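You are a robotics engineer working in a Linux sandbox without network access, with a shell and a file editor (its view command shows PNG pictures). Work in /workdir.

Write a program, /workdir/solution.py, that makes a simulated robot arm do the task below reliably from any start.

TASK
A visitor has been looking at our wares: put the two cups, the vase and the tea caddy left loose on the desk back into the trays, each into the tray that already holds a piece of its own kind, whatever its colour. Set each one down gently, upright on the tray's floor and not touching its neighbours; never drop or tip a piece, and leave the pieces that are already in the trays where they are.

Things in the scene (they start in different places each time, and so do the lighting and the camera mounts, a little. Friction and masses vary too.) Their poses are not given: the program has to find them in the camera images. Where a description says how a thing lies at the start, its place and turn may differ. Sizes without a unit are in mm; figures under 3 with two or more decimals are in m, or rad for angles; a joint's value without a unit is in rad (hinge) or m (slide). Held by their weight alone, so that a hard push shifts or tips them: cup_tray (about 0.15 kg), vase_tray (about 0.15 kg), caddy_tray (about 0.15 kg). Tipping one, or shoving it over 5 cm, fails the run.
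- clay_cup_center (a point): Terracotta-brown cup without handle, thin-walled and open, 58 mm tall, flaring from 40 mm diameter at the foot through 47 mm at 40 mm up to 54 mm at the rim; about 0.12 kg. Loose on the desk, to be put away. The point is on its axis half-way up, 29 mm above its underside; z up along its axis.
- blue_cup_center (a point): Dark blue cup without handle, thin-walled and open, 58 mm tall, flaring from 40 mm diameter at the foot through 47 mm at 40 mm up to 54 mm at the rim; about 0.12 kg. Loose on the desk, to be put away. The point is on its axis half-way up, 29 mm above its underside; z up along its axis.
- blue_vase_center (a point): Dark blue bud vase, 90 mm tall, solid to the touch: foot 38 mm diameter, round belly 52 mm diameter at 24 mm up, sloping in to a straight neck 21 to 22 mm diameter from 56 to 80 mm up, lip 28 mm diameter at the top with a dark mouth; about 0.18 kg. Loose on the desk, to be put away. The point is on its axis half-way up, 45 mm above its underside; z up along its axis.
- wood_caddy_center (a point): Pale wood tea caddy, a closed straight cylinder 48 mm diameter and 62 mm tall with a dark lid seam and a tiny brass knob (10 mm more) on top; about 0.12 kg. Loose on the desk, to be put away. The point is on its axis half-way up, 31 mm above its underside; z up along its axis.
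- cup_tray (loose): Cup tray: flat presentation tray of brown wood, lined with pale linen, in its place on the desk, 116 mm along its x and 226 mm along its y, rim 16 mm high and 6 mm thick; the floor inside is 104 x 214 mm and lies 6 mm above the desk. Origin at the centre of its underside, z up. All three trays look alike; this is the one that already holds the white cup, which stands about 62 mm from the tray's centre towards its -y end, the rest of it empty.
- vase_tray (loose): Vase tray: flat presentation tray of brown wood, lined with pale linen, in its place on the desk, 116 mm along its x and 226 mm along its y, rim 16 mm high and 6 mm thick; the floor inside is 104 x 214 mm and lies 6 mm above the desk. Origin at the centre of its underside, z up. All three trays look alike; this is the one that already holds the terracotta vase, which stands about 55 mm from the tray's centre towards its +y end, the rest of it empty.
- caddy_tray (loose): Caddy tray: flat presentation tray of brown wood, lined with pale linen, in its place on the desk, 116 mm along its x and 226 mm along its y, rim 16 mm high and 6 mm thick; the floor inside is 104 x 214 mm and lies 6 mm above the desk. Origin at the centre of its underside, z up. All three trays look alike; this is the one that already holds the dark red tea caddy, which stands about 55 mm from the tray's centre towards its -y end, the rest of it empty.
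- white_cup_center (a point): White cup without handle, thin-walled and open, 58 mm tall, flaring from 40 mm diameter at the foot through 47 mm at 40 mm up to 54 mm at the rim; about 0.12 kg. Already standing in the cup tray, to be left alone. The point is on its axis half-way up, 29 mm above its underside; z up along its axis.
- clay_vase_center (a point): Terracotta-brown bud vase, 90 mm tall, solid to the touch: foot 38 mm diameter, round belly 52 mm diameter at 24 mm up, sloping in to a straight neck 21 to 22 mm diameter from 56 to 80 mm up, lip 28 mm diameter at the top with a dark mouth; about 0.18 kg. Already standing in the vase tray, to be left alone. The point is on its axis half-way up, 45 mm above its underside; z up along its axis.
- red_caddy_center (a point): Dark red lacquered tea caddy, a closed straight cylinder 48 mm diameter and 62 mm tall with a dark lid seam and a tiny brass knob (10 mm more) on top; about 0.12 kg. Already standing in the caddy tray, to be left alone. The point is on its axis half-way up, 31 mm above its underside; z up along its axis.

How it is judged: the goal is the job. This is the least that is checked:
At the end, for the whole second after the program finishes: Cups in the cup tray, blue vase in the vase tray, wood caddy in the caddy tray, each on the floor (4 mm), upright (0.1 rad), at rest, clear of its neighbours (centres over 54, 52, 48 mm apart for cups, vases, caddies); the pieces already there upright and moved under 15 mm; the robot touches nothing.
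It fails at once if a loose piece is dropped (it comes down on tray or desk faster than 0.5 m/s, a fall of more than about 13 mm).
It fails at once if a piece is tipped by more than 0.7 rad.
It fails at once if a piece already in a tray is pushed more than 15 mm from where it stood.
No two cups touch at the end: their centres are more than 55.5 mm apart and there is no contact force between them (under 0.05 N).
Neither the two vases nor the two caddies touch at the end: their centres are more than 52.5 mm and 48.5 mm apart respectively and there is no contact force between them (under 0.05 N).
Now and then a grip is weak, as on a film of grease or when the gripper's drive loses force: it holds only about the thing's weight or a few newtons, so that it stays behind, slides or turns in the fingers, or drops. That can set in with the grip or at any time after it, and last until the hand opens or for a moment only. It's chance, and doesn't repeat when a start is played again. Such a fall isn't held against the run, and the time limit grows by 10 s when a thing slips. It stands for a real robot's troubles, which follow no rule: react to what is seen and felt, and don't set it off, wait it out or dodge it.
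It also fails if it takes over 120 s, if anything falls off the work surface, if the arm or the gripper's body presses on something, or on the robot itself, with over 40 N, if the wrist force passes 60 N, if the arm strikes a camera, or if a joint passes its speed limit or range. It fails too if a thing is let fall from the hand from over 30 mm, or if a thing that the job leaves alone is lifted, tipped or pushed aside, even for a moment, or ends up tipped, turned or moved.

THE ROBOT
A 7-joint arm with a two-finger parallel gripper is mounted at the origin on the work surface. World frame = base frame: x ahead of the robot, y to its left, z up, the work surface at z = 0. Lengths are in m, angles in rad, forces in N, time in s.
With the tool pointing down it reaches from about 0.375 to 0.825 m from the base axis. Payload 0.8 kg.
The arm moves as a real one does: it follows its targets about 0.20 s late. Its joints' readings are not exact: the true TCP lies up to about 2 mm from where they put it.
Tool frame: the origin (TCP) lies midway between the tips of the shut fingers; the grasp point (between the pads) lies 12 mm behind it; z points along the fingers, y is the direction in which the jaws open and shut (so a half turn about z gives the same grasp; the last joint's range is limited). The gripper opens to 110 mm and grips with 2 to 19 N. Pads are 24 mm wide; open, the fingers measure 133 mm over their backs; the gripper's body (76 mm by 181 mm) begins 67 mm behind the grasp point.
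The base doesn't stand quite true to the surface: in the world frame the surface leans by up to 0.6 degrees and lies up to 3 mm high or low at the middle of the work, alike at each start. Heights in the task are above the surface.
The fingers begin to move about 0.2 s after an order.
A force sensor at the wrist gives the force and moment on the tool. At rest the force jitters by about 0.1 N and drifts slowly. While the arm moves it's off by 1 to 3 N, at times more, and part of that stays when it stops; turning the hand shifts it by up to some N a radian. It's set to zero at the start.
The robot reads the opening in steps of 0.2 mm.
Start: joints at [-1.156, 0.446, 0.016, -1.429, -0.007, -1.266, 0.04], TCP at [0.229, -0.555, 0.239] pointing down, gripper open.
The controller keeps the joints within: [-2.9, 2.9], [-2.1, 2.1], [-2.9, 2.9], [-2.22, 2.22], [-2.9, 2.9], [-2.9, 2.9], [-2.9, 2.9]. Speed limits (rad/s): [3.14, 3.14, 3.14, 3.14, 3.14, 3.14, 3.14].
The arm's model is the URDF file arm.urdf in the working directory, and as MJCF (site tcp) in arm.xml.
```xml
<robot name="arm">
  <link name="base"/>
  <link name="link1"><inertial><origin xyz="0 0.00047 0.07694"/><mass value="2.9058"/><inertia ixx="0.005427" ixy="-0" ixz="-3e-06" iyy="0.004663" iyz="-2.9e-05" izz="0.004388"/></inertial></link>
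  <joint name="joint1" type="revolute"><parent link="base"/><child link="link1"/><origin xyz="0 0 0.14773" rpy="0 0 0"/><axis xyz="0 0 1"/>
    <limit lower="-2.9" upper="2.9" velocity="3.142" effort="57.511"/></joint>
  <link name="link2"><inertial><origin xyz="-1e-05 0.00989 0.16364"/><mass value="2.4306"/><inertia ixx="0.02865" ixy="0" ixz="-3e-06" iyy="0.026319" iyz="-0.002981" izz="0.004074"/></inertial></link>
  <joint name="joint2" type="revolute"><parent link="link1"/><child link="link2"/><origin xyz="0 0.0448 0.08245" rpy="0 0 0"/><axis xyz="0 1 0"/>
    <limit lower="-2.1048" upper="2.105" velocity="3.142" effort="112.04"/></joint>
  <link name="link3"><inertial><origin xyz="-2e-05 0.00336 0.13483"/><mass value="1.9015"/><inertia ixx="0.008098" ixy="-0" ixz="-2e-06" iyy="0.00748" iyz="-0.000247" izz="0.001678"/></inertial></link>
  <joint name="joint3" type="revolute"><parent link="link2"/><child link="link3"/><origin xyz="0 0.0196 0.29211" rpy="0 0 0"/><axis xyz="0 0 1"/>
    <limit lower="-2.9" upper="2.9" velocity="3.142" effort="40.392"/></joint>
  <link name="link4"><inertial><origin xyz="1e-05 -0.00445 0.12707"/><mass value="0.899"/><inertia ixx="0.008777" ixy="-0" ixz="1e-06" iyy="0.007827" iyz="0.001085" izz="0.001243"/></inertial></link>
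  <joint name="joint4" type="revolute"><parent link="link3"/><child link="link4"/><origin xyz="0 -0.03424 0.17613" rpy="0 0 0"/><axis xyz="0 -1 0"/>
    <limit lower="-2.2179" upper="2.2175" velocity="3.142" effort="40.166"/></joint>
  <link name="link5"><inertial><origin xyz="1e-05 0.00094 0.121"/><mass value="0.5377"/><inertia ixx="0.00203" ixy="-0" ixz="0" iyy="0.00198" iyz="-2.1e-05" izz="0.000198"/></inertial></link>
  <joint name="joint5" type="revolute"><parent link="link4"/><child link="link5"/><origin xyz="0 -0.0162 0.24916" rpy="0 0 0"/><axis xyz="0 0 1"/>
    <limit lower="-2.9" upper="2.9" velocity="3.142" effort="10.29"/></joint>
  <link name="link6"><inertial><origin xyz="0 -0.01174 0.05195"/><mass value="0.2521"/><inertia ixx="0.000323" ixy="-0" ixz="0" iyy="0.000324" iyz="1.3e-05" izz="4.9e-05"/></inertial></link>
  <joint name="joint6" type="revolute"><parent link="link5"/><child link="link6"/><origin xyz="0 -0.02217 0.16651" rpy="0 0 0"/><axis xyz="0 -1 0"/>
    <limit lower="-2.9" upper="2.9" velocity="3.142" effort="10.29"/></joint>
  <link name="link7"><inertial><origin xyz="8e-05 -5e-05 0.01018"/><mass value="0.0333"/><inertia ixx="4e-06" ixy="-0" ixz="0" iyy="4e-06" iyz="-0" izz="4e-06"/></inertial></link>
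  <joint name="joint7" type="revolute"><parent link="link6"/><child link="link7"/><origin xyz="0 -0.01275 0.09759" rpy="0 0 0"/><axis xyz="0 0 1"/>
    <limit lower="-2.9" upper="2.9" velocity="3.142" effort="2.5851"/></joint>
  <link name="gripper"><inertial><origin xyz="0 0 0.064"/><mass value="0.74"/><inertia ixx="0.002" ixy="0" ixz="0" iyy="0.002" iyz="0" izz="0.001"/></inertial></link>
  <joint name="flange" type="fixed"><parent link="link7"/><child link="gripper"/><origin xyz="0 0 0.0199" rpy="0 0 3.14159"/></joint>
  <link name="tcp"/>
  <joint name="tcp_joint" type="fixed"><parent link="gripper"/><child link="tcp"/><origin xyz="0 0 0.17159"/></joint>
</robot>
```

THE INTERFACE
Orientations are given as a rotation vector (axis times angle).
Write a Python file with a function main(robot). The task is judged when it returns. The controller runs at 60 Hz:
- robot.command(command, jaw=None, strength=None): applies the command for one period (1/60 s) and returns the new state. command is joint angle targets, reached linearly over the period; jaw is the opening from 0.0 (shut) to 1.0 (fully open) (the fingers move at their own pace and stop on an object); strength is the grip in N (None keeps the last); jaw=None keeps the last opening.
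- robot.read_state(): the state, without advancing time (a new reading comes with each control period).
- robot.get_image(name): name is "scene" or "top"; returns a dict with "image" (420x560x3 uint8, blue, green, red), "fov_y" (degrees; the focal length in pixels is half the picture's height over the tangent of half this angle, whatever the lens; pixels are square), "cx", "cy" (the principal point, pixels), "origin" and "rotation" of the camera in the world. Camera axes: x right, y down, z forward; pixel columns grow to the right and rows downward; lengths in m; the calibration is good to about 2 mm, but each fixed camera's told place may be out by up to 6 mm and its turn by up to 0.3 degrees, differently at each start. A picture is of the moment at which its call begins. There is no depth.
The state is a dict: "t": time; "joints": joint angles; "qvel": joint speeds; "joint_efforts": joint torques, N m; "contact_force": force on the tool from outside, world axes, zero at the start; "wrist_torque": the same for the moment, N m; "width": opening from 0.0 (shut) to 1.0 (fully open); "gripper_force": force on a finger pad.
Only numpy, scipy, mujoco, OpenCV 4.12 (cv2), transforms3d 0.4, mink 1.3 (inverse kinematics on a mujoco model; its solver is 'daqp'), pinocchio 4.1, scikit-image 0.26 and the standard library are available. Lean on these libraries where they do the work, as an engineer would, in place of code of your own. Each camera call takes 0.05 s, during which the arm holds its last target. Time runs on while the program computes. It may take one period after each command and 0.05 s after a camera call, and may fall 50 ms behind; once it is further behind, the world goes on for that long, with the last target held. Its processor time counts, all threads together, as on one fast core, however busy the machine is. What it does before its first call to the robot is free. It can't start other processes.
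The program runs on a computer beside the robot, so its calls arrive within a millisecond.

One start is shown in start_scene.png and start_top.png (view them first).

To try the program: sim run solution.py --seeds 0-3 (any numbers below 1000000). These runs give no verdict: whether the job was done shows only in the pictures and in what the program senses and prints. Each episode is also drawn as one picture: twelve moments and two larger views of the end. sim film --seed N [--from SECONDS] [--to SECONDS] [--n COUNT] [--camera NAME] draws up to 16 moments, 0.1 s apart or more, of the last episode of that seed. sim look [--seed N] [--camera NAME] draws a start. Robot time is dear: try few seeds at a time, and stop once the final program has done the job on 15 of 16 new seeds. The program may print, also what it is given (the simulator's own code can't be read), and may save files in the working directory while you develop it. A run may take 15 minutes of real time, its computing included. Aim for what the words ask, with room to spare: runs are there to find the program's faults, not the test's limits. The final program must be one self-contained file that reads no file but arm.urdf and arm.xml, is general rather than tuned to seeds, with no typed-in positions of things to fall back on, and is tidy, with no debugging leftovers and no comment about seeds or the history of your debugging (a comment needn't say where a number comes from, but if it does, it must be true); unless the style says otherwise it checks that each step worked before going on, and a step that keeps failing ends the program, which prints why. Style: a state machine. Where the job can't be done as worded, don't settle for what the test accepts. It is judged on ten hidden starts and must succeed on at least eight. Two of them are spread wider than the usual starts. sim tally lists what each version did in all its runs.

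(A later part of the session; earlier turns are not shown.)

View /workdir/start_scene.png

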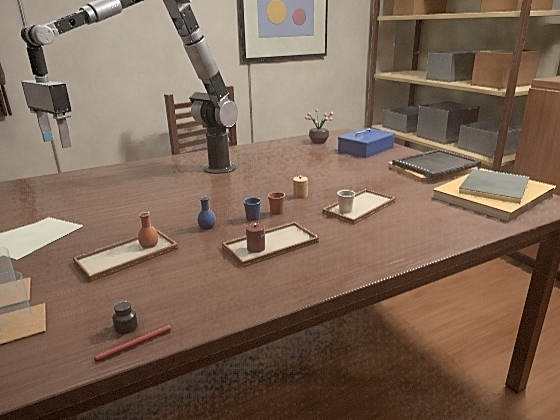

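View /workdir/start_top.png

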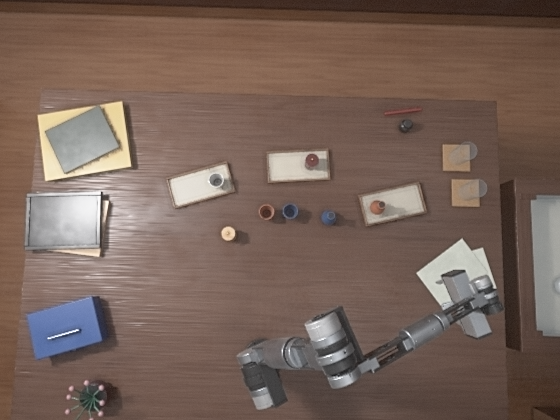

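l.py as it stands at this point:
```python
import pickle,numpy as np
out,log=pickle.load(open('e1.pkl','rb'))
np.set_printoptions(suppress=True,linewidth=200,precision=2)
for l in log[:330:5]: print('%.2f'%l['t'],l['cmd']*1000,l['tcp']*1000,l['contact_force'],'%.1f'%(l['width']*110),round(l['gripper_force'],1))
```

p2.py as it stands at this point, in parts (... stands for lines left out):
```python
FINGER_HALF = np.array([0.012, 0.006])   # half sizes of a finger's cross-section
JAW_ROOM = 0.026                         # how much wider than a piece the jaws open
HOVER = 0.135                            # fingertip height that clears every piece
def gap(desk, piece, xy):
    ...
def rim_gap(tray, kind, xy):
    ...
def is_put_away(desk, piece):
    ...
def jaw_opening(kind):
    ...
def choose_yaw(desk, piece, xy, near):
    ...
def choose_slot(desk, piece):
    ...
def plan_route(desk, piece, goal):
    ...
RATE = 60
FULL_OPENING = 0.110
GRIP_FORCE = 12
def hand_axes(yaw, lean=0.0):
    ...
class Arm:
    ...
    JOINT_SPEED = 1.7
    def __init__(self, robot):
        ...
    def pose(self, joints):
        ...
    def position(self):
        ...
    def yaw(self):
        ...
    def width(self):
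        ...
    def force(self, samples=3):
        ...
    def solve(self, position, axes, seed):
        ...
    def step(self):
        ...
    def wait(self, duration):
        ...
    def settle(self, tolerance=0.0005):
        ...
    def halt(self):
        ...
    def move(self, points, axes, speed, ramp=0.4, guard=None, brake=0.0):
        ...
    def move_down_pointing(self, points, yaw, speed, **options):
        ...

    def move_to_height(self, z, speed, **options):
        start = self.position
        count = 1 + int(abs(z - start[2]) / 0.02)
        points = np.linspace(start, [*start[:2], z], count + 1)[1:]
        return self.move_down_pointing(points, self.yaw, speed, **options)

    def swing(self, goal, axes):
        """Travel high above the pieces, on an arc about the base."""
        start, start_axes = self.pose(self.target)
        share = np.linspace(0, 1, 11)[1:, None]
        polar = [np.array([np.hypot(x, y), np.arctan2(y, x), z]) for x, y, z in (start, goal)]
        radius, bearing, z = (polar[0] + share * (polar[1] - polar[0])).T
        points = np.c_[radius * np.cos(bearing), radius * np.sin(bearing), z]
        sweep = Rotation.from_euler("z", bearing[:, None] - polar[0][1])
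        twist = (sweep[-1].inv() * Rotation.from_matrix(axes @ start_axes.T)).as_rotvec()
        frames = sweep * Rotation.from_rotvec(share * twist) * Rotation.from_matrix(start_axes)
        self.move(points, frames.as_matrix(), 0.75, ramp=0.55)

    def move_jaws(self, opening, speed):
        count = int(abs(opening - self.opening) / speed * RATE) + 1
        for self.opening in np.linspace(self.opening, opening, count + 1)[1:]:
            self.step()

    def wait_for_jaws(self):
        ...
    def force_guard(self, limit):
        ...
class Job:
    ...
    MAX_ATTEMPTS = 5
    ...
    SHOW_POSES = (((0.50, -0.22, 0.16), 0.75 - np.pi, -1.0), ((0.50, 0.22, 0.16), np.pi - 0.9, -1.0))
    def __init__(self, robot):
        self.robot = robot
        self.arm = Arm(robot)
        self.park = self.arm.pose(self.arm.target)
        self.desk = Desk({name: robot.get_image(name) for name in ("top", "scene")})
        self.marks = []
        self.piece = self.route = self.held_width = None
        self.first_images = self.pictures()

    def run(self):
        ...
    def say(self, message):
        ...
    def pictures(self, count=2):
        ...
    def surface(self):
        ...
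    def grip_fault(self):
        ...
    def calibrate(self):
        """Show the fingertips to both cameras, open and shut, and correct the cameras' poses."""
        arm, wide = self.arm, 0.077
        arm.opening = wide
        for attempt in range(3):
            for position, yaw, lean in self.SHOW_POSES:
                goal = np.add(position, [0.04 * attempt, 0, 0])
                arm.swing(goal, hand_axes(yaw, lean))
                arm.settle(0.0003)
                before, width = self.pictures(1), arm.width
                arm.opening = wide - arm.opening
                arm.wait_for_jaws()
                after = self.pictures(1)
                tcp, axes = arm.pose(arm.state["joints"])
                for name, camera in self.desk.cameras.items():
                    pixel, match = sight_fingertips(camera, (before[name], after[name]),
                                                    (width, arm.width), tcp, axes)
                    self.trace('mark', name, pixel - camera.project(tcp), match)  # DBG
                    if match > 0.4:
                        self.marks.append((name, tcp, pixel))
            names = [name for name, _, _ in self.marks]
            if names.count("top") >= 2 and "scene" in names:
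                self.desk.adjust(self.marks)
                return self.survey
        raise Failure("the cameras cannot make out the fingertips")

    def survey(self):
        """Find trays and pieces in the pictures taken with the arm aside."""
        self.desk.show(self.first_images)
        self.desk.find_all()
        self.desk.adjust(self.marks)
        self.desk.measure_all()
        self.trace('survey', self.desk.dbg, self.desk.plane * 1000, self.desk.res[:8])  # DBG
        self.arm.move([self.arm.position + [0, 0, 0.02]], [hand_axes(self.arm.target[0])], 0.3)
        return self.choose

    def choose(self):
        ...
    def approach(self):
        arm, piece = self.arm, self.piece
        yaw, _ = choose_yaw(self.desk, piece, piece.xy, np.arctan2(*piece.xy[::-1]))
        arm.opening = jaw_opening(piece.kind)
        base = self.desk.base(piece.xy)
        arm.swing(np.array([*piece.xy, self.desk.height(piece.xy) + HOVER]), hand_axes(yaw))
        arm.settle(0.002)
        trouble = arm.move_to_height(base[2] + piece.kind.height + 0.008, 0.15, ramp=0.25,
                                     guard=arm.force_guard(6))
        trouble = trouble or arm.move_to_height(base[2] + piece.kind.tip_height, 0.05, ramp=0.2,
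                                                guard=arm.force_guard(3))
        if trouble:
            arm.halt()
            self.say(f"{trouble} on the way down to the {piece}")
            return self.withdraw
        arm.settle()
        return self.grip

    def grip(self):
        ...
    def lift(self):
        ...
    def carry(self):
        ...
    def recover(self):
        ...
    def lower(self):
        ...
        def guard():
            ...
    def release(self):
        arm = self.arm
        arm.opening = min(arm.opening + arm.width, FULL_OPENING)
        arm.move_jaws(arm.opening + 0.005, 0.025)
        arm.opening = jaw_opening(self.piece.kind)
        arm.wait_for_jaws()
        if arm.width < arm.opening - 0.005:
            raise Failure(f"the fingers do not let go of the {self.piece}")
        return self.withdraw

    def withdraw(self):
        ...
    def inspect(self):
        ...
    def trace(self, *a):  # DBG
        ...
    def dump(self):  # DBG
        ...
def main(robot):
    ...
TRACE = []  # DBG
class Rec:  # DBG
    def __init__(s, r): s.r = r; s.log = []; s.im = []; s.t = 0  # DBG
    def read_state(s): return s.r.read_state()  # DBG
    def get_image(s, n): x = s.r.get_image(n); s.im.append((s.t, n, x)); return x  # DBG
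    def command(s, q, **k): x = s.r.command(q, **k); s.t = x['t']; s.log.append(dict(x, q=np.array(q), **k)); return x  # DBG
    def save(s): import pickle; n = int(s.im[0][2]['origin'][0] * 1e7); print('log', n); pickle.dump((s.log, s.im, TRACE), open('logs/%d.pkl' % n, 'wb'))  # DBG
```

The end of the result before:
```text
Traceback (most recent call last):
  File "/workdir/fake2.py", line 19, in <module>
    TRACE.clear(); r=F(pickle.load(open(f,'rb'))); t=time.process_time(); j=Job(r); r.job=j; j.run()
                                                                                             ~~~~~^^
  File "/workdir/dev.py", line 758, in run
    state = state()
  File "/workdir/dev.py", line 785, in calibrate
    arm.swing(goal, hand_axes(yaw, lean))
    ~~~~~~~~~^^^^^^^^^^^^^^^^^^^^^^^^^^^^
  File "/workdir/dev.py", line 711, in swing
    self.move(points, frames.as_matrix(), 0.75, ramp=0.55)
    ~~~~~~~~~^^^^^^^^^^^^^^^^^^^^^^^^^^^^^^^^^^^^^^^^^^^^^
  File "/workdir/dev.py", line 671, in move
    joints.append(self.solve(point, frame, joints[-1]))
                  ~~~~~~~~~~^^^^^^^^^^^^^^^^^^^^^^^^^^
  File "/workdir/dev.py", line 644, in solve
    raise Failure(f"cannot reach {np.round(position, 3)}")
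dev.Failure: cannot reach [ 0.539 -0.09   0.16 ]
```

```bash
cd /workdir; python - <<'E'
s=open('p2.py').read()
i=s.index("    def swing("); j=s.index("    def move_jaws")
s=s[:i]+'''    def swing(self, goal, yaw, lean=0.0):
        """Travel high above the pieces, on an arc about the base."""
        start, axes = self.pose(self.target)
        ends = [(np.hypot(x, y), np.arctan2(y, x), z, *hand) for (x, y, z), hand in
                ((start, (self.yaw, np.arcsin(axes[2, 0]))), (goal, (yaw, lean)))]
        radius, bearing, z, yaws, leans = np.linspace(*ends, 13)[1:].T
        self.move(np.c_[radius * np.cos(bearing), radius * np.sin(bearing), z],
                  list(map(hand_axes, yaws, leans)), 0.75, ramp=0.55)

'''+s[j:]
s=s.replace("arm.swing(goal, hand_axes(yaw, lean))","arm.swing(goal, yaw, lean)").replace("HOVER]), hand_axes(yaw))","HOVER]), yaw)")
s=s.replace("self.park = self.arm.pose(self.arm.target)","self.park = self.arm.position, self.arm.yaw")
s=s.replace("        self.arm.move([self.arm.position + [0, 0, 0.02]], [hand_axes(self.arm.target[0])], 0.3)\n","")
open('p2.py','w').write(s)
E
cat p1.py p2.py > dev.py; OMP_NUM_THREADS=1 python fake2.py
```

```text
53.8 [1.58 0.89 0.   1.77 1.73 1.76 1.74] [1.16 1.03 0.02 2.09 1.11 2.2  1.21] 0.16 [43, 19, 25, 17] [17, 17, 47, 43] [14, 13, 27, 27] [0.31, 0.09, 0.06]
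58.8 [1.58 0.89 0.   1.77 1.73 1.76 1.74] [1.16 1.03 0.02 2.02 1.11 2.2  1.96] 0.16 [32, 31, 34, 14] [14, 14, 50, 49] [13, 14, 27, 27] [0.32, 0.08, 0.05]
55.9 [1.58 0.9  0.   1.77 1.73 1.76 1.74] [1.16 1.03 0.02 2.15 1.11 2.2  1.68] 0.16 [21, 32, 47, 17] [17, 17, 47, 43] [13, 14, 27, 27] [0.38, 0.08, 0.07]
58.5 [1.58 0.89 0.   1.77 1.73 1.76 1.74] [1.16 1.03 0.02 2.17 1.11 2.2  1.66] 0.16 [34, 36, 34, 14] [14, 14, 41, 41] [13, 14, 27, 27] [0.35, 0.05]
57.4 [1.58 0.89 0.   1.77 1.73 1.76 1.74] [1.16 1.03 0.02 2.09 1.11 2.2  1.55] 0.16 [28, 30, 19, 17] [17, 17, 54, 37] [14, 13, 27, 27] [0.31, 0.06, 0.05, 0.04]
57.8 [1.61 0.89 0.   1.77 1.73 1.76 1.74] [1.16 1.03 0.02 2.17 1.11 2.2  1.41] 0.16 [35, 32, 19, 17] [17, 17, 36, 39] [14, 13, 27, 27] [0.31, 0.06, 0.06, 0.03]
57.4 [1.58 0.89 0.   1.77 1.73 1.76 1.74] [1.16 1.03 0.02 2.11 1.11 2.2  1.85] 0.16 [36, 79, 32, 17] [17, 17, 45, 51] [13, 14, 27, 27] [0.33, 0.08, 0.08]
61.2 [1.58 0.89 0.   1.77 1.73 1.76 1.74] [1.16 1.03 0.02 2.05 1.11 2.2  1.99] 0.16 [31, 45, 37, 16] [16, 17, 45, 37] [14, 13, 27, 27] [0.27, 0.07, 0.06]
```

```bash
cd /workdir; sed -i 's/arm.opening = min(arm.opening + arm.width, FULL_OPENING)/arm.opening = arm.width/' p2.py; cat p1.py p2.py > dev.py; time sim run dev.py --seeds 0-1
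```

```text
seed 0: ran (69.13 s, 1.5 s of it while the program computed)
  peaks (forces smoothed over 0.04 s; joint_speed as a share of its limit): {'wrist_N': 3.39, 'joint_speed': 0.54}
  printed:
       3.5 mark top [-0.2 -1.5] 0.77
       3.5 mark scene [ 0.2 -3.8] 0.5
       7.3 mark top [-0.8 -2.8] 0.83
       7.3 mark scene [ 0. -3.] 0.64
       7.3 survey [[0.19, 0.15, 0.15, 0.0, 0.0], [1.88, 2.14], ('wood', [0.31, 0.06, 0.03], [0.7, 0.38, 0.3]), ('clay', [0.32, 0.13, 0.12], [0.79, 0.5, 0.31]), ('blue', [0.37, 0.35, 0.05, 0.05, 0.04, 0.04], [0.86, 0.44, 0.27, 0.28, 0.24, 0.26, 0.63, 0.71, 0.33, 0.33, 0.23, 0.25])] [ 1.7 -1.7 -3.2] [-0.2 -0.3 -0.2  0.1  0.3  0.8  0.3 -0.2]
          clay cup 466,167 0.75/0.53 | blue cup 517,248 0.80/0.61 | blue vase 427,-76 0.57/0.54 | wood cadd 473,35 0.63/0.44 | white cup 480,-302 0.40/0.47 | clay vase 409,459 0.52/0.61 | red caddy 623,1 0.54/0.53
          gaps [ 41.4 268.5  41.4 348.2  70.6 341.1  70.6  78.3]
      7.3 s  fetching the blue cup
       7.3 room 21.24 [ 529.6 -245. ]
       12.6 width 52.86 12.0 [-1.2 -0.7 -0.1]
       13.7 weight 1.29
       19.8 touch landed 0.89 3.71 3.87 52.86
       22.7 miss [ 1.1 -0.2] ('blue', [0.36, 0.06, 0.05, 0.05, 0.04], [0.67, 0.18, 0.27, 0.28, 0.23])
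          clay cup 466,167 0.74/0.52 | blue cup 531,-245 0.44/0.60 | blue vase 427,-76 0.57/0.55 | wood cadd 473,35 0.63/0.44 | white cup 481,-302 0.42/0.48 | clay vase 409,459 0.52/0.61 | red caddy 623,1 0.54/0.53
          gaps [ 81.4 268.6  21.3  13.5  70.4 341.1  70.4  78.5]
     22.7 s  fetching the blue vase
       22.7 room 33.16 [423.3 359.5]
       27.6 width 21.56 11.02 [-0.9 -0.2  0.2]
       28.9 weight 2.55
       35.6 touch landed -0.78 4.04 4.15 21.56
       39.3 miss [-0.7  0.8] ('blue', [0.32, 0.06, 0.05, 0.05, 0.04], [0.73, 0.22, 0.34, 0.32, 0.22])
          clay cup 466,167 0.74/0.53 | blue cup 531,-245 0.44/0.59 | blue vase 423,360 0.53/0.63 | wood cadd 473,35 0.63/0.44 | white cup 481,-302 0.42/0.48 | clay vase 409,459 0.52/0.62 | red caddy 623,1 0.54/0.53
          gaps [ 81.4 268.5  21.5  13.8  47.8  26.9  81.4  78.3]
     39.3 s  fetching the wood caddy
       39.3 room 40.13 [661.9  80.6]
       44.0 width 47.89 12.0 [-1.4 -0.3  0.2]
       45.2 weight 1.56
       49.8 touch landed 0.19 2.51 2.82 47.89
       53.2 miss [-0.8 -0.3] ('wood', [0.27, 0.06, 0.03], [0.57, 0.38, 0.3])
          clay cup 466,167 0.74/0.53 | blue cup 531,-245 0.44/0.60 | blue vase 423,360 0.53/0.63 | wood cadd 661,80 0.36/0.49 | white cup 481,-302 0.42/0.48 | clay vase 409,459 0.52/0.62 | red caddy 623,1 0.54/0.53
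          gaps [145.1 268.6  21.4  13.6  47.6  27.1  39.5  27.8]
     53.2 s  fetching the clay cup
       53.2 room 17.97 [ 520.8 -174. ]
       58.1 width 53.07 12.0 [-1.  -0.9  0.2]
       59.2 weight 1.36
       64.2 touch landed 3.91 4.33 4.38 52.03
       67.5 miss [ 1.4 -0.9] ('clay', [0.35, 0.12, 0.12, 0.11], [0.6, 0.35, 0.31, 0.33])
          clay cup 522,-175 0.41/0.49 | blue cup 530,-246 0.47/0.60 | blue vase 422,360 0.53/0.63 | wood cadd 661,80 0.36/0.48 | white cup 480,-302 0.42/0.48 | clay vase 409,459 0.52/0.61 | red caddy 624,1 0.54/0.51
          gaps [17.6 13.7 17.6 15.3 47.7 26.8 39.5 27.9]
     67.5 s  all four pieces stand in their trays
    log 2929605
seed 1: ran (68.62 s, 1.1 s of it while the program computed)
  peaks (forces smoothed over 0.04 s; joint_speed as a share of its limit): {'wrist_N': 3.58, 'joint_speed': 0.54}
  printed:
       3.5 mark top [-3.   1.2] 0.88
       3.5 mark scene [-0.2  0.8] 0.54
       7.3 mark top [-3.2  0.8] 0.86
       7.3 mark scene [-0.5  0.8] 0.63
       7.3 survey [[0.15, 0.14, 0.1, 0.0, 0.0], [1.89, 2.09], ('wood', [0.35, 0.08, 0.05, 0.03], [0.72, 0.37, 0.39, 0.4]), ('clay', [0.35, 0.09, 0.09, 0.09], [0.8, 0.38, 0.35, 0.28]), ('blue', [0.37, 0.36, 0.05, 0.05, 0.05, 0.04], [0.84, 0.45, 0.23, 0.19, 0.28, 0.21, 0.67, 0.73, 0.3, 0.22, 0.33, 0.21])] [-0.7  4.7 -5.9] [ 0.1 -0.2 -0.   0.   0.3  0.2  0.2  0. ]
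          clay cup 540,-121 0.68/0.62 | blue cup 540,248 0.71/0.66 | blue vase 572,-258 0.54/0.62 | wood cadd 433,-63 0.63/0.52 | white cup 412,332 0.44/0.44 | clay vase 400,-366 0.52/0.54 | red caddy 687,-104 0.53/0.52
          gaps [ 71.  395.5  98.8  57.3  87.   93.3  71.  176. ]
      7.3 s  fetching the blue cup
       7.3 room 55.12 [382.9 460.1]
       12.2 width 52.03 11.59 [0.  0.7 1.3]
       13.3 weight 2.77
       18.2 touch landed 1.09 3.3 3.79 52.03
       22.2 miss [-1.8  3.4] ('blue', [0.36, 0.06, 0.05, 0.05, 0.04], [0.74, 0.21, 0.24, 0.29, 0.2])
          clay cup 540,-121 0.68/0.62 | blue cup 381,463 0.60/0.59 | blue vase 572,-258 0.54/0.62 | wood cadd 433,-63 0.63/0.52 | white cup 412,332 0.44/0.45 | clay vase 400,-367 0.52/0.54 | red caddy 687,-104 0.53/0.52
          gaps [ 70.6 395.   81.3   9.8  87.3  93.3  70.6 175.9]
     22.2 s  fetching the blue vase
       22.2 room 33.03 [ 396.1 -460.7]
       27.1 width 22.18 9.85 [ 0.6  0.3 -0.4]
       28.4 weight 1.55
       34.0 touch landed 0.47 3.32 3.43 22.18
       36.3 miss [-0.6 -0. ] ('blue', [0.35, 0.05, 0.05, 0.05, 0.04], [0.71, 0.21, 0.3, 0.33, 0.21])
          clay cup 540,-121 0.68/0.62 | blue cup 381,463 0.60/0.58 | blue vase 395,-461 0.53/0.58 | wood cadd 433,-63 0.63/0.53 | white cup 412,332 0.44/0.45 | clay vase 400,-367 0.52/0.55 | red caddy 687,-104 0.53/0.52
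          gaps [ 71.  395.1  81.4   9.8  42.3  26.5  71.  176.9]
     36.3 s  fetching the wood caddy
       36.3 room 34.95 [690.    3.4]
       41.0 width 47.89 12.0 [0.2 0.7 0.4]
       42.1 weight 1.43
       47.3 touch landed -1.24 2.61 3.03 47.89
       50.6 miss [0.2 0.6] ('wood', [0.29, 0.08, 0.05, 0.03], [0.58, 0.39, 0.36, 0.4])
          clay cup 540,-121 0.68/0.64 | blue cup 381,463 0.60/0.59 | blue vase 396,-461 0.53/0.58 | wood cadd 690,4 0.34/0.52 | white cup 412,332 0.44/0.45 | clay vase 400,-367 0.52/0.55 | red caddy 687,-104 0.53/0.52
          gaps [ 96.9 395.   81.    9.9  42.4  26.6  60.2  27. ]
     50.6 s  fetching the clay cup
       50.6 room 17.42 [369.6 392.7]
       55.3 width 53.07 11.54 [-0.   0.7  1.8]
       56.4 weight 2.89
       63.1 touch landed 1.47 4.07 4.23 53.07
       67.0 miss [-3.4  3.1] ('clay', [0.44, 0.09, 0.09, 0.09], [0.68, 0.35, 0.26, 0.38])
          clay cup 366,396 0.48/0.60 | blue cup 381,463 0.60/0.60 | blue vase 395,-461 0.53/0.58 | wood cadd 690,4 0.34/0.52 | white cup 413,331 0.48/0.48 | clay vase 400,-366 0.52/0.55 | red caddy 687,-104 0.53/0.52
          gaps [15.  12.9 15.   9.8 42.4 26.3 60.  27.3]
     67.0 s  all four pieces stand in their trays
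    log 2754575
seed 0 drawn, picture: /workdir/pics/film_24_0.png
seed 1 drawn, picture: /workdir/pics/film_24_1.png
2 run

real	1m22.741s
user	0m0.046s
sys	0m0.004s
```

View /workdir/pics/film_24_1.png

```bash
cd /workdir; cat > l.py <<'E'
import pickle,numpy as np,sys,mujoco
log,im,tr=pickle.load(open('logs/%s.pkl'%sys.argv[1],'rb')); a,b,k=float(sys.argv[2]),float(sys.argv[3]),int(sys.argv[4])
m=mujoco.MjModel.from_xml_path('arm.xml'); d=mujoco.MjData(m)
def fk(q): d.qpos[:]=q; mujoco.mj_kinematics(m,d); return d.site_xpos[0]*1000
np.set_printoptions(suppress=True,linewidth=200,precision=1)
for l in [l for l in log if a<l['t']<b][::k]: print('%.2f'%l['t'],[x[0] for t,x in tr if t<l['t'] and len(x)==1][-1],'%.1f'%fk(l['q'])[2],fk(l['joints']),l['contact_force'],(l['wrist_torque']*100).round(),'%.1f %.1f %.1f'%(l['jaw']*110,l['width']*110,l['gripper_force']))
E
python l.py 2929605 57 65.4 5; python l.py 2754575 53.9 56.5 4
```

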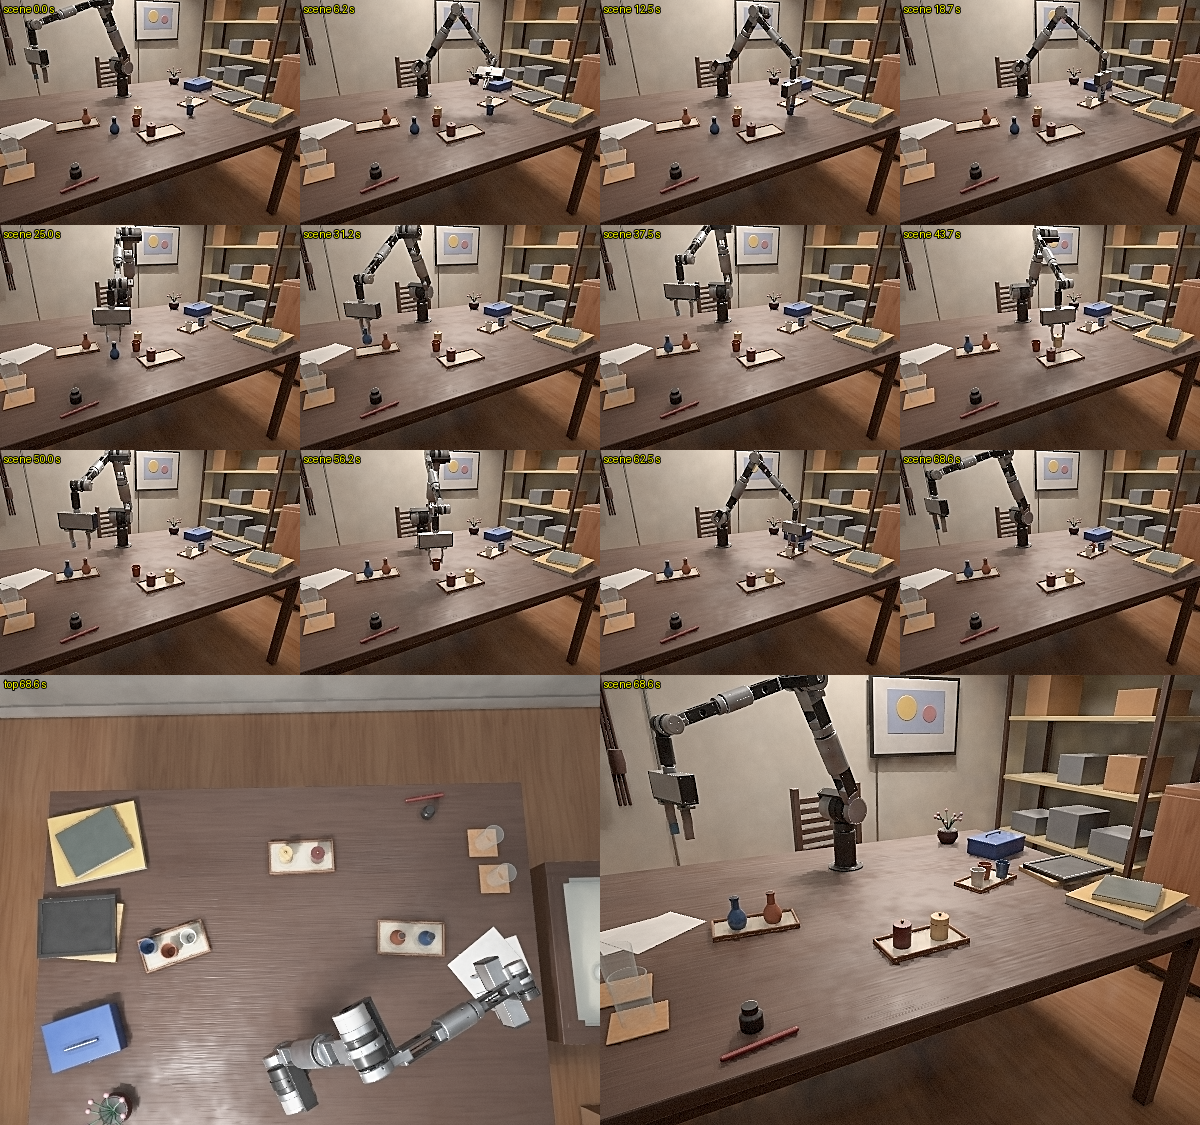

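```text
57.01 approach 40.4 [466.1 167.1  42.4] [-1.8 -0.5  0.2] [1. 6. 1.] 80.0 80.0 0.0
57.09 approach 40.4 [466.2 167.1  41.2] [-1.6 -0.6  0. ] [-1.  6.  1.] 80.0 80.0 0.0
57.17 grip 40.4 [466.3 167.2  40.8] [-1.2 -0.6  0.1] [-2.  3.  1.] 78.0 80.0 0.0
57.26 grip 40.4 [466.4 167.2  40.7] [-1.4 -0.6  0.2] [0. 4. 1.] 68.0 80.0 0.0
57.34 grip 40.4 [466.4 167.2  40.6] [-1.4 -0.8  0.2] [-0.  4.  1.] 63.4 80.0 0.0
57.42 grip 40.4 [466.4 167.2  40.6] [-1.3 -0.6  0.1] [-1.  4.  2.] 60.2 75.9 0.0
57.51 grip 40.4 [466.4 167.2  40.5] [-1.3 -0.6  0.2] [0. 3. 0.] 57.0 67.8 0.0
57.59 grip 40.4 [466.3 167.2  40.5] [-1.3 -0.7  0.1] [-0.  5. -0.] 53.7 63.2 0.0
57.67 grip 40.4 [466.3 167.2  40.4] [-1.4 -0.6  0.2] [-1.  4.  2.] 50.5 59.9 0.0
57.76 grip 40.4 [466.4 167.1  40.5] [-0.9 -1.3  0.2] [-12.  -1.   1.] 47.3 56.6 0.2
57.84 grip 40.4 [466.4 167.2  40.4] [-1.1 -0.9  0.1] [-5.  0.  1.] 0.0 53.5 10.0
57.92 grip 40.4 [466.4 167.2  40.5] [-1.1 -0.8  0.2] [-6. -0.  2.] 0.0 53.1 12.0
58.01 grip 40.4 [466.4 167.1  40.5] [-1.1 -0.8  0.2] [-6.  2.  1.] 0.0 53.1 12.0
58.09 grip 40.4 [466.4 167.2  40.5] [-1.  -0.9  0.2] [-5. -1.  2.] 0.0 53.1 12.0
58.17 lift 40.4 [466.4 167.2  40.5] [-1.  -1.   0.3] [-5.  1.  2.] 0.0 53.1 12.0
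58.26 lift 41.7 [466.4 167.1  40.5] [-1.1 -0.7  0.2] [-6.  1. -1.] 0.0 53.1 12.0
58.34 lift 45.7 [466.4 167.2  40.4] [-1.1 -0.8  0.2] [-6.  2.  1.] 0.0 53.1 12.0
58.42 lift 51.3 [465.7 166.9  40.6] [ 0.1 -0.2  1.8] [  6. -18.   1.] 0.0 53.1 12.0
58.51 lift 57.0 [463.8 166.   42.4] [-1.5 -0.8 -1.3] [-0.  3.  2.] 0.0 53.1 12.0
58.59 lift 62.8 [462.4 165.4  46.6] [-1.7 -0.6 -1.2] [-1.  1.  1.] 0.0 53.1 12.0
58.67 lift 68.5 [462.3 165.4  52.5] [-1.6 -0.5 -1.2] [-3.  5.  2.] 0.0 53.1 12.0
58.76 lift 74.1 [463.8 165.9  59.3] [-1.3 -1.3 -1.3] [-1.  3.  2.] 0.0 53.1 12.0
58.84 lift 78.1 [465.  166.5  65.9] [-1.  -0.2 -1.3] [-1.  3.  1.] 0.0 53.1 12.0
58.92 lift 79.4 [465.7 166.8  71.7] [-1.1 -0.3 -1. ] [-1.  5.  2.] 0.0 53.1 12.0
59.01 lift 79.4 [466.1 167.1  75.8] [-1.3 -0.5 -0.7] [-2.  4.  2.] 0.0 53.1 12.0
59.09 lift 79.4 [466.3 167.2  77.9] [-1.3 -0.5 -1.3] [-0.  4.  3.] 0.0 53.1 12.0
59.17 lift 79.4 [466.2 167.1  78.7] [-1.4 -0.4 -0.5] [ 1.  5. -1.] 0.0 52.2 10.3
59.26 carry 79.4 [466.1 167.1  78.9] [-1.3 -0.7 -1.3] [-2.  3.  1.] 0.0 52.0 12.0
59.34 carry 79.4 [466.1 167.1  79. ] [-1.4 -0.6 -1.5] [-1.  4.  1.] 0.0 52.0 12.0
59.42 carry 79.4 [466.1 167.1  79.1] [-1.3 -0.7 -1.5] [-2.  3. -0.] 0.0 52.0 12.0
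59.51 carry 79.4 [466.2 167.2  79.4] [-1.3 -0.8 -1.3] [-1.  3.  2.] 0.0 52.0 12.0
59.59 carry 79.5 [466.7 166.3  80.1] [-1.4 -0.4 -1.2] [2. 5. 1.] 0.0 52.0 12.0
59.67 carry 79.5 [468.7 162.7  81.3] [-0.3  0.5 -0.9] [ 5. -0.  1.] 0.0 52.0 12.0
59.76 carry 79.5 [468.7 155.3  81.5] [-0.9 -0.2 -1. ] [2. 5. 1.] 0.0 52.0 12.0
59.84 carry 79.6 [468.2 145.   81.4] [-1.8 -0.3 -1. ] [1. 4. 1.] 0.0 52.0 12.0
59.92 carry 79.6 [468.1 132.7  81.4] [-1.  -0.8 -1.4] [ 1.  3. -0.] 0.0 52.0 12.0
60.01 carry 79.7 [468.2 118.9  81.5] [-1.1 -0.2 -1.4] [-1.  3.  0.] 0.0 52.0 12.0
60.09 carry 79.7 [468.2 104.4  81.5] [-0.7 -1.5 -1.7] [-1.  4.  1.] 0.0 52.0 12.0
60.17 carry 79.8 [468.3  89.6  81.6] [-1.1 -0.6 -1.3] [-0.  4.  2.] 0.0 52.0 12.0
60.26 carry 79.8 [468.3  74.6  81.6] [-0.8  0.1 -1.2] [-3.  6.  3.] 0.0 52.0 12.0
60.34 carry 79.9 [468.4  59.6  81.6] [-0.2 -1.1 -1.2] [-2.  4.  2.] 0.0 52.0 12.0
60.42 carry 79.9 [468.4  44.6  81.7] [-1.6 -0.9 -0.9] [-2.  4.  2.] 0.0 52.0 12.0
60.51 carry 80.0 [468.4  29.6  81.7] [-1.4 -0.6 -0.6] [-2.  3.  1.] 0.0 52.0 12.0
60.59 carry 80.0 [468.5  14.6  81.8] [-1.3 -1.2 -1.7] [-0.  4.  1.] 0.0 52.0 12.0
60.67 carry 80.1 [468.5  -0.4  81.8] [-1.  -0.9 -1.3] [-1.  2.  1.] 0.0 52.0 12.0
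60.76 carry 80.1 [468.3 -15.4  81.8] [-1.3 -1.2 -1.3] [-2.  5.  2.] 0.0 52.0 12.0
60.84 carry 80.1 [468.  -29.8  81.8] [-1.8 -1.3 -1.1] [-3. 13.  1.] 0.0 52.0 12.0
60.92 carry 80.1 [472.5 -43.2  82. ] [-0.9 -1.  -0.4] [-3.  8.  2.] 0.0 52.0 12.0
61.01 carry 80.2 [480.3 -55.5  82.3] [-1.  -1.9 -1. ] [-3.  5.  2.] 0.0 52.0 12.0
61.09 carry 80.2 [489.4 -67.1  82.4] [-1.4 -1.7 -1.2] [-4.  6.  2.] 0.0 52.0 12.0
61.17 carry 80.2 [498.9 -78.4  82.4] [-1.8 -1.  -1.6] [-2.  4.  2.] 0.0 52.0 12.0
61.26 carry 80.3 [507.7 -90.4  82.4] [-1.3 -1.4 -1.2] [-1.  4.  1.] 0.0 52.0 12.0
61.34 carry 80.3 [ 514.  -103.6   82.4] [-1.  -0.6 -1.2] [-2.  1.  1.] 0.0 52.0 12.0
61.42 carry 80.3 [ 517.3 -117.6   82.5] [-1.5 -2.3 -0.8] [-4.  2.  2.] 0.0 52.0 12.0
61.51 carry 80.4 [ 518.8 -131.5   82.5] [-1.5 -1.9 -0.6] [-5.  4.  2.] 0.0 52.0 12.0
61.59 carry 80.4 [ 519.4 -144.2   82.6] [-1.1 -1.8 -1.4] [-6.  4.  2.] 0.0 52.0 12.0
61.67 carry 80.4 [ 519.8 -154.8   82.7] [-1.1 -1.9 -1.4] [-7.  5.  3.] 0.0 52.0 12.0
61.76 carry 80.4 [ 520.1 -162.7   82.7] [-0.7 -1.4 -1.3] [-7.  3.  2.] 0.0 52.0 12.0
61.84 carry 80.4 [ 520.2 -167.8   82.7] [-0.5 -2.  -1.1] [-6.  3.  1.] 0.0 52.0 12.0
61.92 lower 80.4 [ 520.5 -170.6   82.4] [-1.1 -1.5 -0.9] [-5.  4.  1.] 0.0 52.0 12.0
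62.01 lower 80.4 [ 520.6 -172.1   81.7] [-0.6 -1.5 -1.2] [-5.  2.  2.] 0.0 52.0 12.0
62.09 lower 80.4 [ 520.7 -172.8   81.2] [-0.9 -1.6 -0.9] [-3.  3.  1.] 0.0 52.0 12.0
62.17 lower 80.4 [ 520.7 -173.2   80.9] [-1.1 -1.5 -0.9] [-3.  3.  2.] 0.0 52.0 12.0
62.26 lower 80.4 [ 520.8 -173.5   80.7] [-1.2 -1.5 -1.1] [-4.  5.  3.] 0.0 52.0 12.0
62.34 lower 80.0 [ 520.8 -173.7   80.5] [-1.3 -1.6 -1. ] [-3.  5.  2.] 0.0 52.0 12.0
62.42 lower 78.2 [ 520.8 -173.8   80.4] [-1.3 -1.5 -0.9] [-4.  6.  2.] 0.0 52.0 12.0
62.51 lower 76.1 [ 520.6 -173.9   79.8] [-1.4 -1.5 -1. ] [-3.  7.  1.] 0.0 52.0 12.0
62.59 lower 74.0 [ 521.3 -174.1   78.7] [-1.1 -1.5 -1. ] [-3.  4.  2.] 0.0 52.0 12.0
62.67 lower 72.0 [ 522.  -174.3   77.3] [-1.  -1.5 -1.1] [-4.  5.  2.] 0.0 52.0 12.0
62.76 lower 69.9 [ 522.8 -174.6   75.7] [-1.  -1.9 -1.3] [-4.  4.  1.] 0.0 52.0 12.0
62.84 lower 67.9 [ 523.6 -174.8   74.1] [-1.  -1.7 -1.1] [-3.  4.  3.] 0.0 52.0 12.0
62.92 lower 65.8 [ 523.5 -174.8   72. ] [-1.2 -1.6 -1. ] [-3.  4.  1.] 0.0 52.0 12.0
63.01 lower 63.7 [ 522.5 -174.5   69.4] [-1.2 -1.6 -1.2] [-3.  5.  2.] 0.0 52.0 12.0
63.09 lower 61.7 [ 521.8 -174.3   66.9] [-0.9 -1.4 -0.7] [-4.  3.  2.] 0.0 52.0 12.0
63.17 lower 59.6 [ 521.4 -174.2   64.6] [-1.  -1.4 -0.9] [-4.  3.  1.] 0.0 52.0 12.0
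63.26 lower 57.6 [ 521.2 -174.1   62.4] [-0.9 -1.7 -1.3] [-4.  4.  1.] 0.0 52.0 12.0
63.34 lower 55.5 [ 521.  -174.1   60.3] [-0.9 -1.5 -1.2] [-4.  3.  2.] 0.0 52.0 12.0
63.42 lower 53.5 [ 521.  -174.1   58.2] [-1.3 -1.4 -1. ] [-3.  5.  1.] 0.0 52.0 12.0
63.51 lower 52.5 [ 520.9 -174.1   56.1] [-1.  -1.7 -1. ] [-5.  3.  2.] 0.0 52.0 12.0
63.59 lower 52.2 [ 520.8 -174.    54.3] [-0.6 -1.7 -1.1] [-4.  4.  2.] 0.0 52.0 12.0
63.67 lower 51.7 [ 520.7 -174.    53.1] [-0.9 -1.8 -1.2] [-5.  3.  3.] 0.0 52.0 12.0
63.76 lower 51.1 [ 520.8 -174.    52.5] [-0.9 -1.7 -1.3] [-5.  5.  2.] 0.0 52.0 12.0
63.84 lower 50.5 [ 520.8 -174.1   51.9] [-0.9 -1.6 -1.3] [-5.  5.  1.] 0.0 52.0 12.0
63.92 lower 49.9 [ 520.9 -174.1   51.4] [-1.  -1.4  1. ] [6. 8. 1.] 0.0 52.0 12.0
64.01 lower 51.3 [ 521.  -174.1   51.3] [-1.4 -0.5  3.2] [19. 24. -0.] 0.0 52.0 12.0
64.09 lower 51.3 [ 521.  -174.1   51.3] [-1.5 -0.8  3.2] [17. 25. -1.] 0.0 52.0 12.0
64.17 lower 51.3 [ 521.  -174.1   51.3] [-1.6 -0.6  3.3] [17. 24. -1.] 0.0 52.0 12.0
64.26 release 51.3 [ 521.  -174.1   51.3] [-1.6 -0.7  3.2] [18. 25.  0.] 52.4 52.0 12.0
64.34 release 51.3 [ 521.  -174.1   51.3] [-1.7 -0.7  3.3] [17. 24.  1.] 54.5 52.0 12.0
64.42 release 51.3 [ 521.  -174.1   51.3] [-1.6 -0.7  3.2] [18. 26. -1.] 56.6 52.0 12.0
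64.51 release 51.3 [ 521.  -174.1   51.3] [-0.7 -1.4  0.7] [ 2. -2.  3.] 80.0 52.9 0.7
64.59 release 51.3 [ 521.  -174.1   51.3] [-1.  -1.7  0.1] [-4.  5.  0.] 80.0 54.9 0.0
64.67 release 51.3 [ 521.  -174.1   51.3] [-1.  -1.7  0.1] [-3.  4.  2.] 80.0 58.3 0.0
64.76 release 51.3 [ 521.  -174.1   51.3] [-0.9 -1.6  0.2] [-5.  2.  1.] 80.0 67.8 0.0
64.84 release 51.3 [ 521.  -174.1   51.3] [-1.  -1.6  0.1] [-4.  3.  3.] 80.0 77.3 0.0
64.92 release 51.3 [ 521.  -174.1   51.3] [-1.  -1.5  0. ] [-5.  3.  2.] 80.0 79.6 0.0
65.01 release 51.3 [ 521.  -174.1   51.3] [-1.  -1.7  0.1] [-5.  4.  2.] 80.0 80.0 0.0
65.09 release 51.3 [ 521.  -174.1   51.3] [-0.9 -1.6 -0. ] [-4.  3.  1.] 80.0 80.0 0.0
65.17 withdraw 52.2 [ 521.  -174.1   51.2] [-0.9 -1.7  0.1] [-3.  3. -0.] 80.0 80.0 0.0
65.26 withdraw 57.8 [ 520.8 -174.1   51.3] [-0.9 -1.7  0.1] [-4.  3.  2.] 80.0 80.0 0.0
65.34 withdraw 69.3 [ 519.5 -173.7   51.3] [-0.8 -1.7 -0. ] [-4.  1.  3.] 80.0 80.0 0.0
53.91 approach 40.6 [ 540.2 -121.1   49.6] [0.4 0.4 0.4] [ 2. -1.  2.] 80.0 80.0 0.0
53.98 approach 39.0 [ 540.1 -121.1   46.3] [0.8 1.  0.2] [ 2. -1.  1.] 80.0 80.0 0.0
54.04 approach 38.7 [ 540.  -121.1   43.3] [0.2 0.9 0.2] [ 1. -2.  2.] 80.0 80.0 0.0
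54.11 approach 38.7 [ 539.9 -121.1   41.1] [0.3 0.2 0. ] [ 0. -1.  1.] 80.0 80.0 0.0
54.17 approach 38.7 [ 539.9 -121.1   39.8] [ 0.2  0.7 -0. ] [ 2. -1.  0.] 80.0 80.0 0.0
54.24 approach 38.7 [ 540.  -121.1   39.3] [0.1 0.9 0.1] [ 0. -1.  1.] 80.0 80.0 0.0
54.31 grip 38.7 [ 540.1 -121.1   39.1] [0.2 0.7 0.2] [ 2. -1.  1.] 76.0 80.0 0.0
54.38 grip 38.7 [ 540.2 -121.1   39. ] [0.2 0.8 0.1] [ 0. -0.  1.] 68.0 80.0 0.0
54.44 grip 38.7 [ 540.2 -121.1   38.9] [0.2 0.7 0.1] [0. 0. 2.] 64.1 80.0 0.0
54.51 grip 38.7 [ 540.2 -121.1   38.9] [0.2 0.8 0.2] [-1.  0.  1.] 61.5 78.6 0.0
54.58 grip 38.7 [ 540.2 -121.1   38.9] [0.2 0.6 0. ] [ 1.  0. -0.] 58.9 72.6 0.0
54.64 grip 38.7 [ 540.2 -121.1   38.8] [0.3 0.6 0.1] [ 1. -2.  1.] 56.3 66.8 0.0
54.71 grip 38.7 [ 540.1 -121.1   38.8] [0.3 0.7 0.1] [ 1. -1.  1.] 53.7 63.2 0.0
54.77 grip 38.7 [ 540.1 -121.1   38.7] [0.4 0.7 0.1] [0. 0. 1.] 51.2 60.5 0.0
54.84 grip 38.7 [ 540.1 -121.1   38.7] [ 0.3  0.7 -0. ] [ 2. -1.  1.] 48.6 57.8 0.0
54.91 grip 38.7 [ 540.1 -121.2   38.8] [0.3 0.4 0.2] [-6.  1.  1.] 46.0 55.3 0.2
54.98 grip 38.7 [ 540.1 -121.2   38.8] [0.1 0.5 1.5] [-1.  5.  2.] 0.0 53.1 11.6
55.04 grip 38.7 [ 540.1 -121.2   38.8] [0.  0.7 1.9] [0. 5. 2.] 0.0 53.1 11.5
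55.11 grip 38.7 [ 540.1 -121.2   38.8] [0.1 0.7 1.9] [-1.  5.  2.] 0.0 53.1 11.5
55.17 grip 38.7 [ 540.1 -121.2   38.8] [0.  0.6 1.9] [0. 5. 1.] 0.0 53.1 11.5
55.24 grip 38.7 [ 540.1 -121.2   38.8] [0.  0.8 1.8] [1. 4. 1.] 0.0 53.1 11.5
55.31 lift 38.8 [ 540.1 -121.2   38.8] [-0.1  0.8  1.9] [-1.  5.  2.] 0.0 53.1 11.5
55.38 lift 40.0 [ 540.1 -121.2   38.8] [0.  0.8 1.9] [-0.  5.  1.] 0.0 53.1 11.5
55.44 lift 43.0 [ 540.1 -121.2   38.8] [-0.1  0.7  2. ] [0. 5. 2.] 0.0 53.1 11.5
55.51 lift 47.3 [ 540.  -121.2   38.8] [1.3 0.5 1.6] [ -4. -15.   1.] 0.0 53.1 11.6
55.58 lift 51.9 [ 538.8 -120.9   39.2] [ 1.2  0.9 -0. ] [ -4. -10.   2.] 0.0 53.1 11.7
55.64 lift 56.5 [ 537.2 -120.7   41. ] [ 0.1  0.8 -1.4] [ 0. -0.  1.] 0.0 53.1 11.7
55.71 lift 61.1 [ 536.1 -120.5   44.5] [ 0.6  0.6 -1.5] [ 1. -2.  1.] 0.0 53.1 11.7
55.77 lift 65.7 [ 535.6 -120.4   49. ] [ 0.1  0.5 -1.2] [1. 0. 2.] 0.0 53.1 11.7
55.84 lift 70.2 [ 536.5 -120.7   54.4] [ 0.1  0.4 -1.1] [2. 3. 1.] 0.0 53.1 11.7
55.91 lift 74.3 [ 537.7 -120.8   59.9] [ 0.3  1.1 -1.3] [ 1. -1.  1.] 0.0 53.1 11.7
55.98 lift 76.9 [ 538.7 -121.    65.3] [ 0.6  0.7 -1.4] [ 1. -2.  2.] 0.0 53.1 11.7
56.04 lift 77.7 [ 539.3 -121.    69.9] [ 0.1  1.  -0.5] [ 0. -1.  1.] 0.0 53.1 11.7
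56.11 lift 77.7 [ 539.8 -121.1   73.4] [ 0.7  0.6 -0.9] [ 1. -1.  2.] 0.0 53.1 11.7
56.17 lift 77.7 [ 540.  -121.1   75.5] [ 0.1  0.7 -0.9] [ 1. -2.  1.] 0.0 53.1 11.7
56.24 lift 77.7 [ 540.  -121.1   76.6] [ 0.5  0.5 -0.7] [ 1. -0.  1.] 0.0 53.1 11.7
56.31 lift 77.7 [ 539.9 -121.1   77. ] [ 0.2  0.8 -1.1] [ 1. -1.  1.] 0.0 53.1 11.7
56.38 lift 77.7 [ 539.9 -121.1   77.2] [ 0.3  0.8 -1.1] [ 1. -0.  1.] 0.0 53.1 11.7
56.44 carry 77.7 [ 539.9 -121.    77.3] [ 0.3  0.7 -1.1] [ 0. -0.  0.] 0.0 53.1 11.7
```

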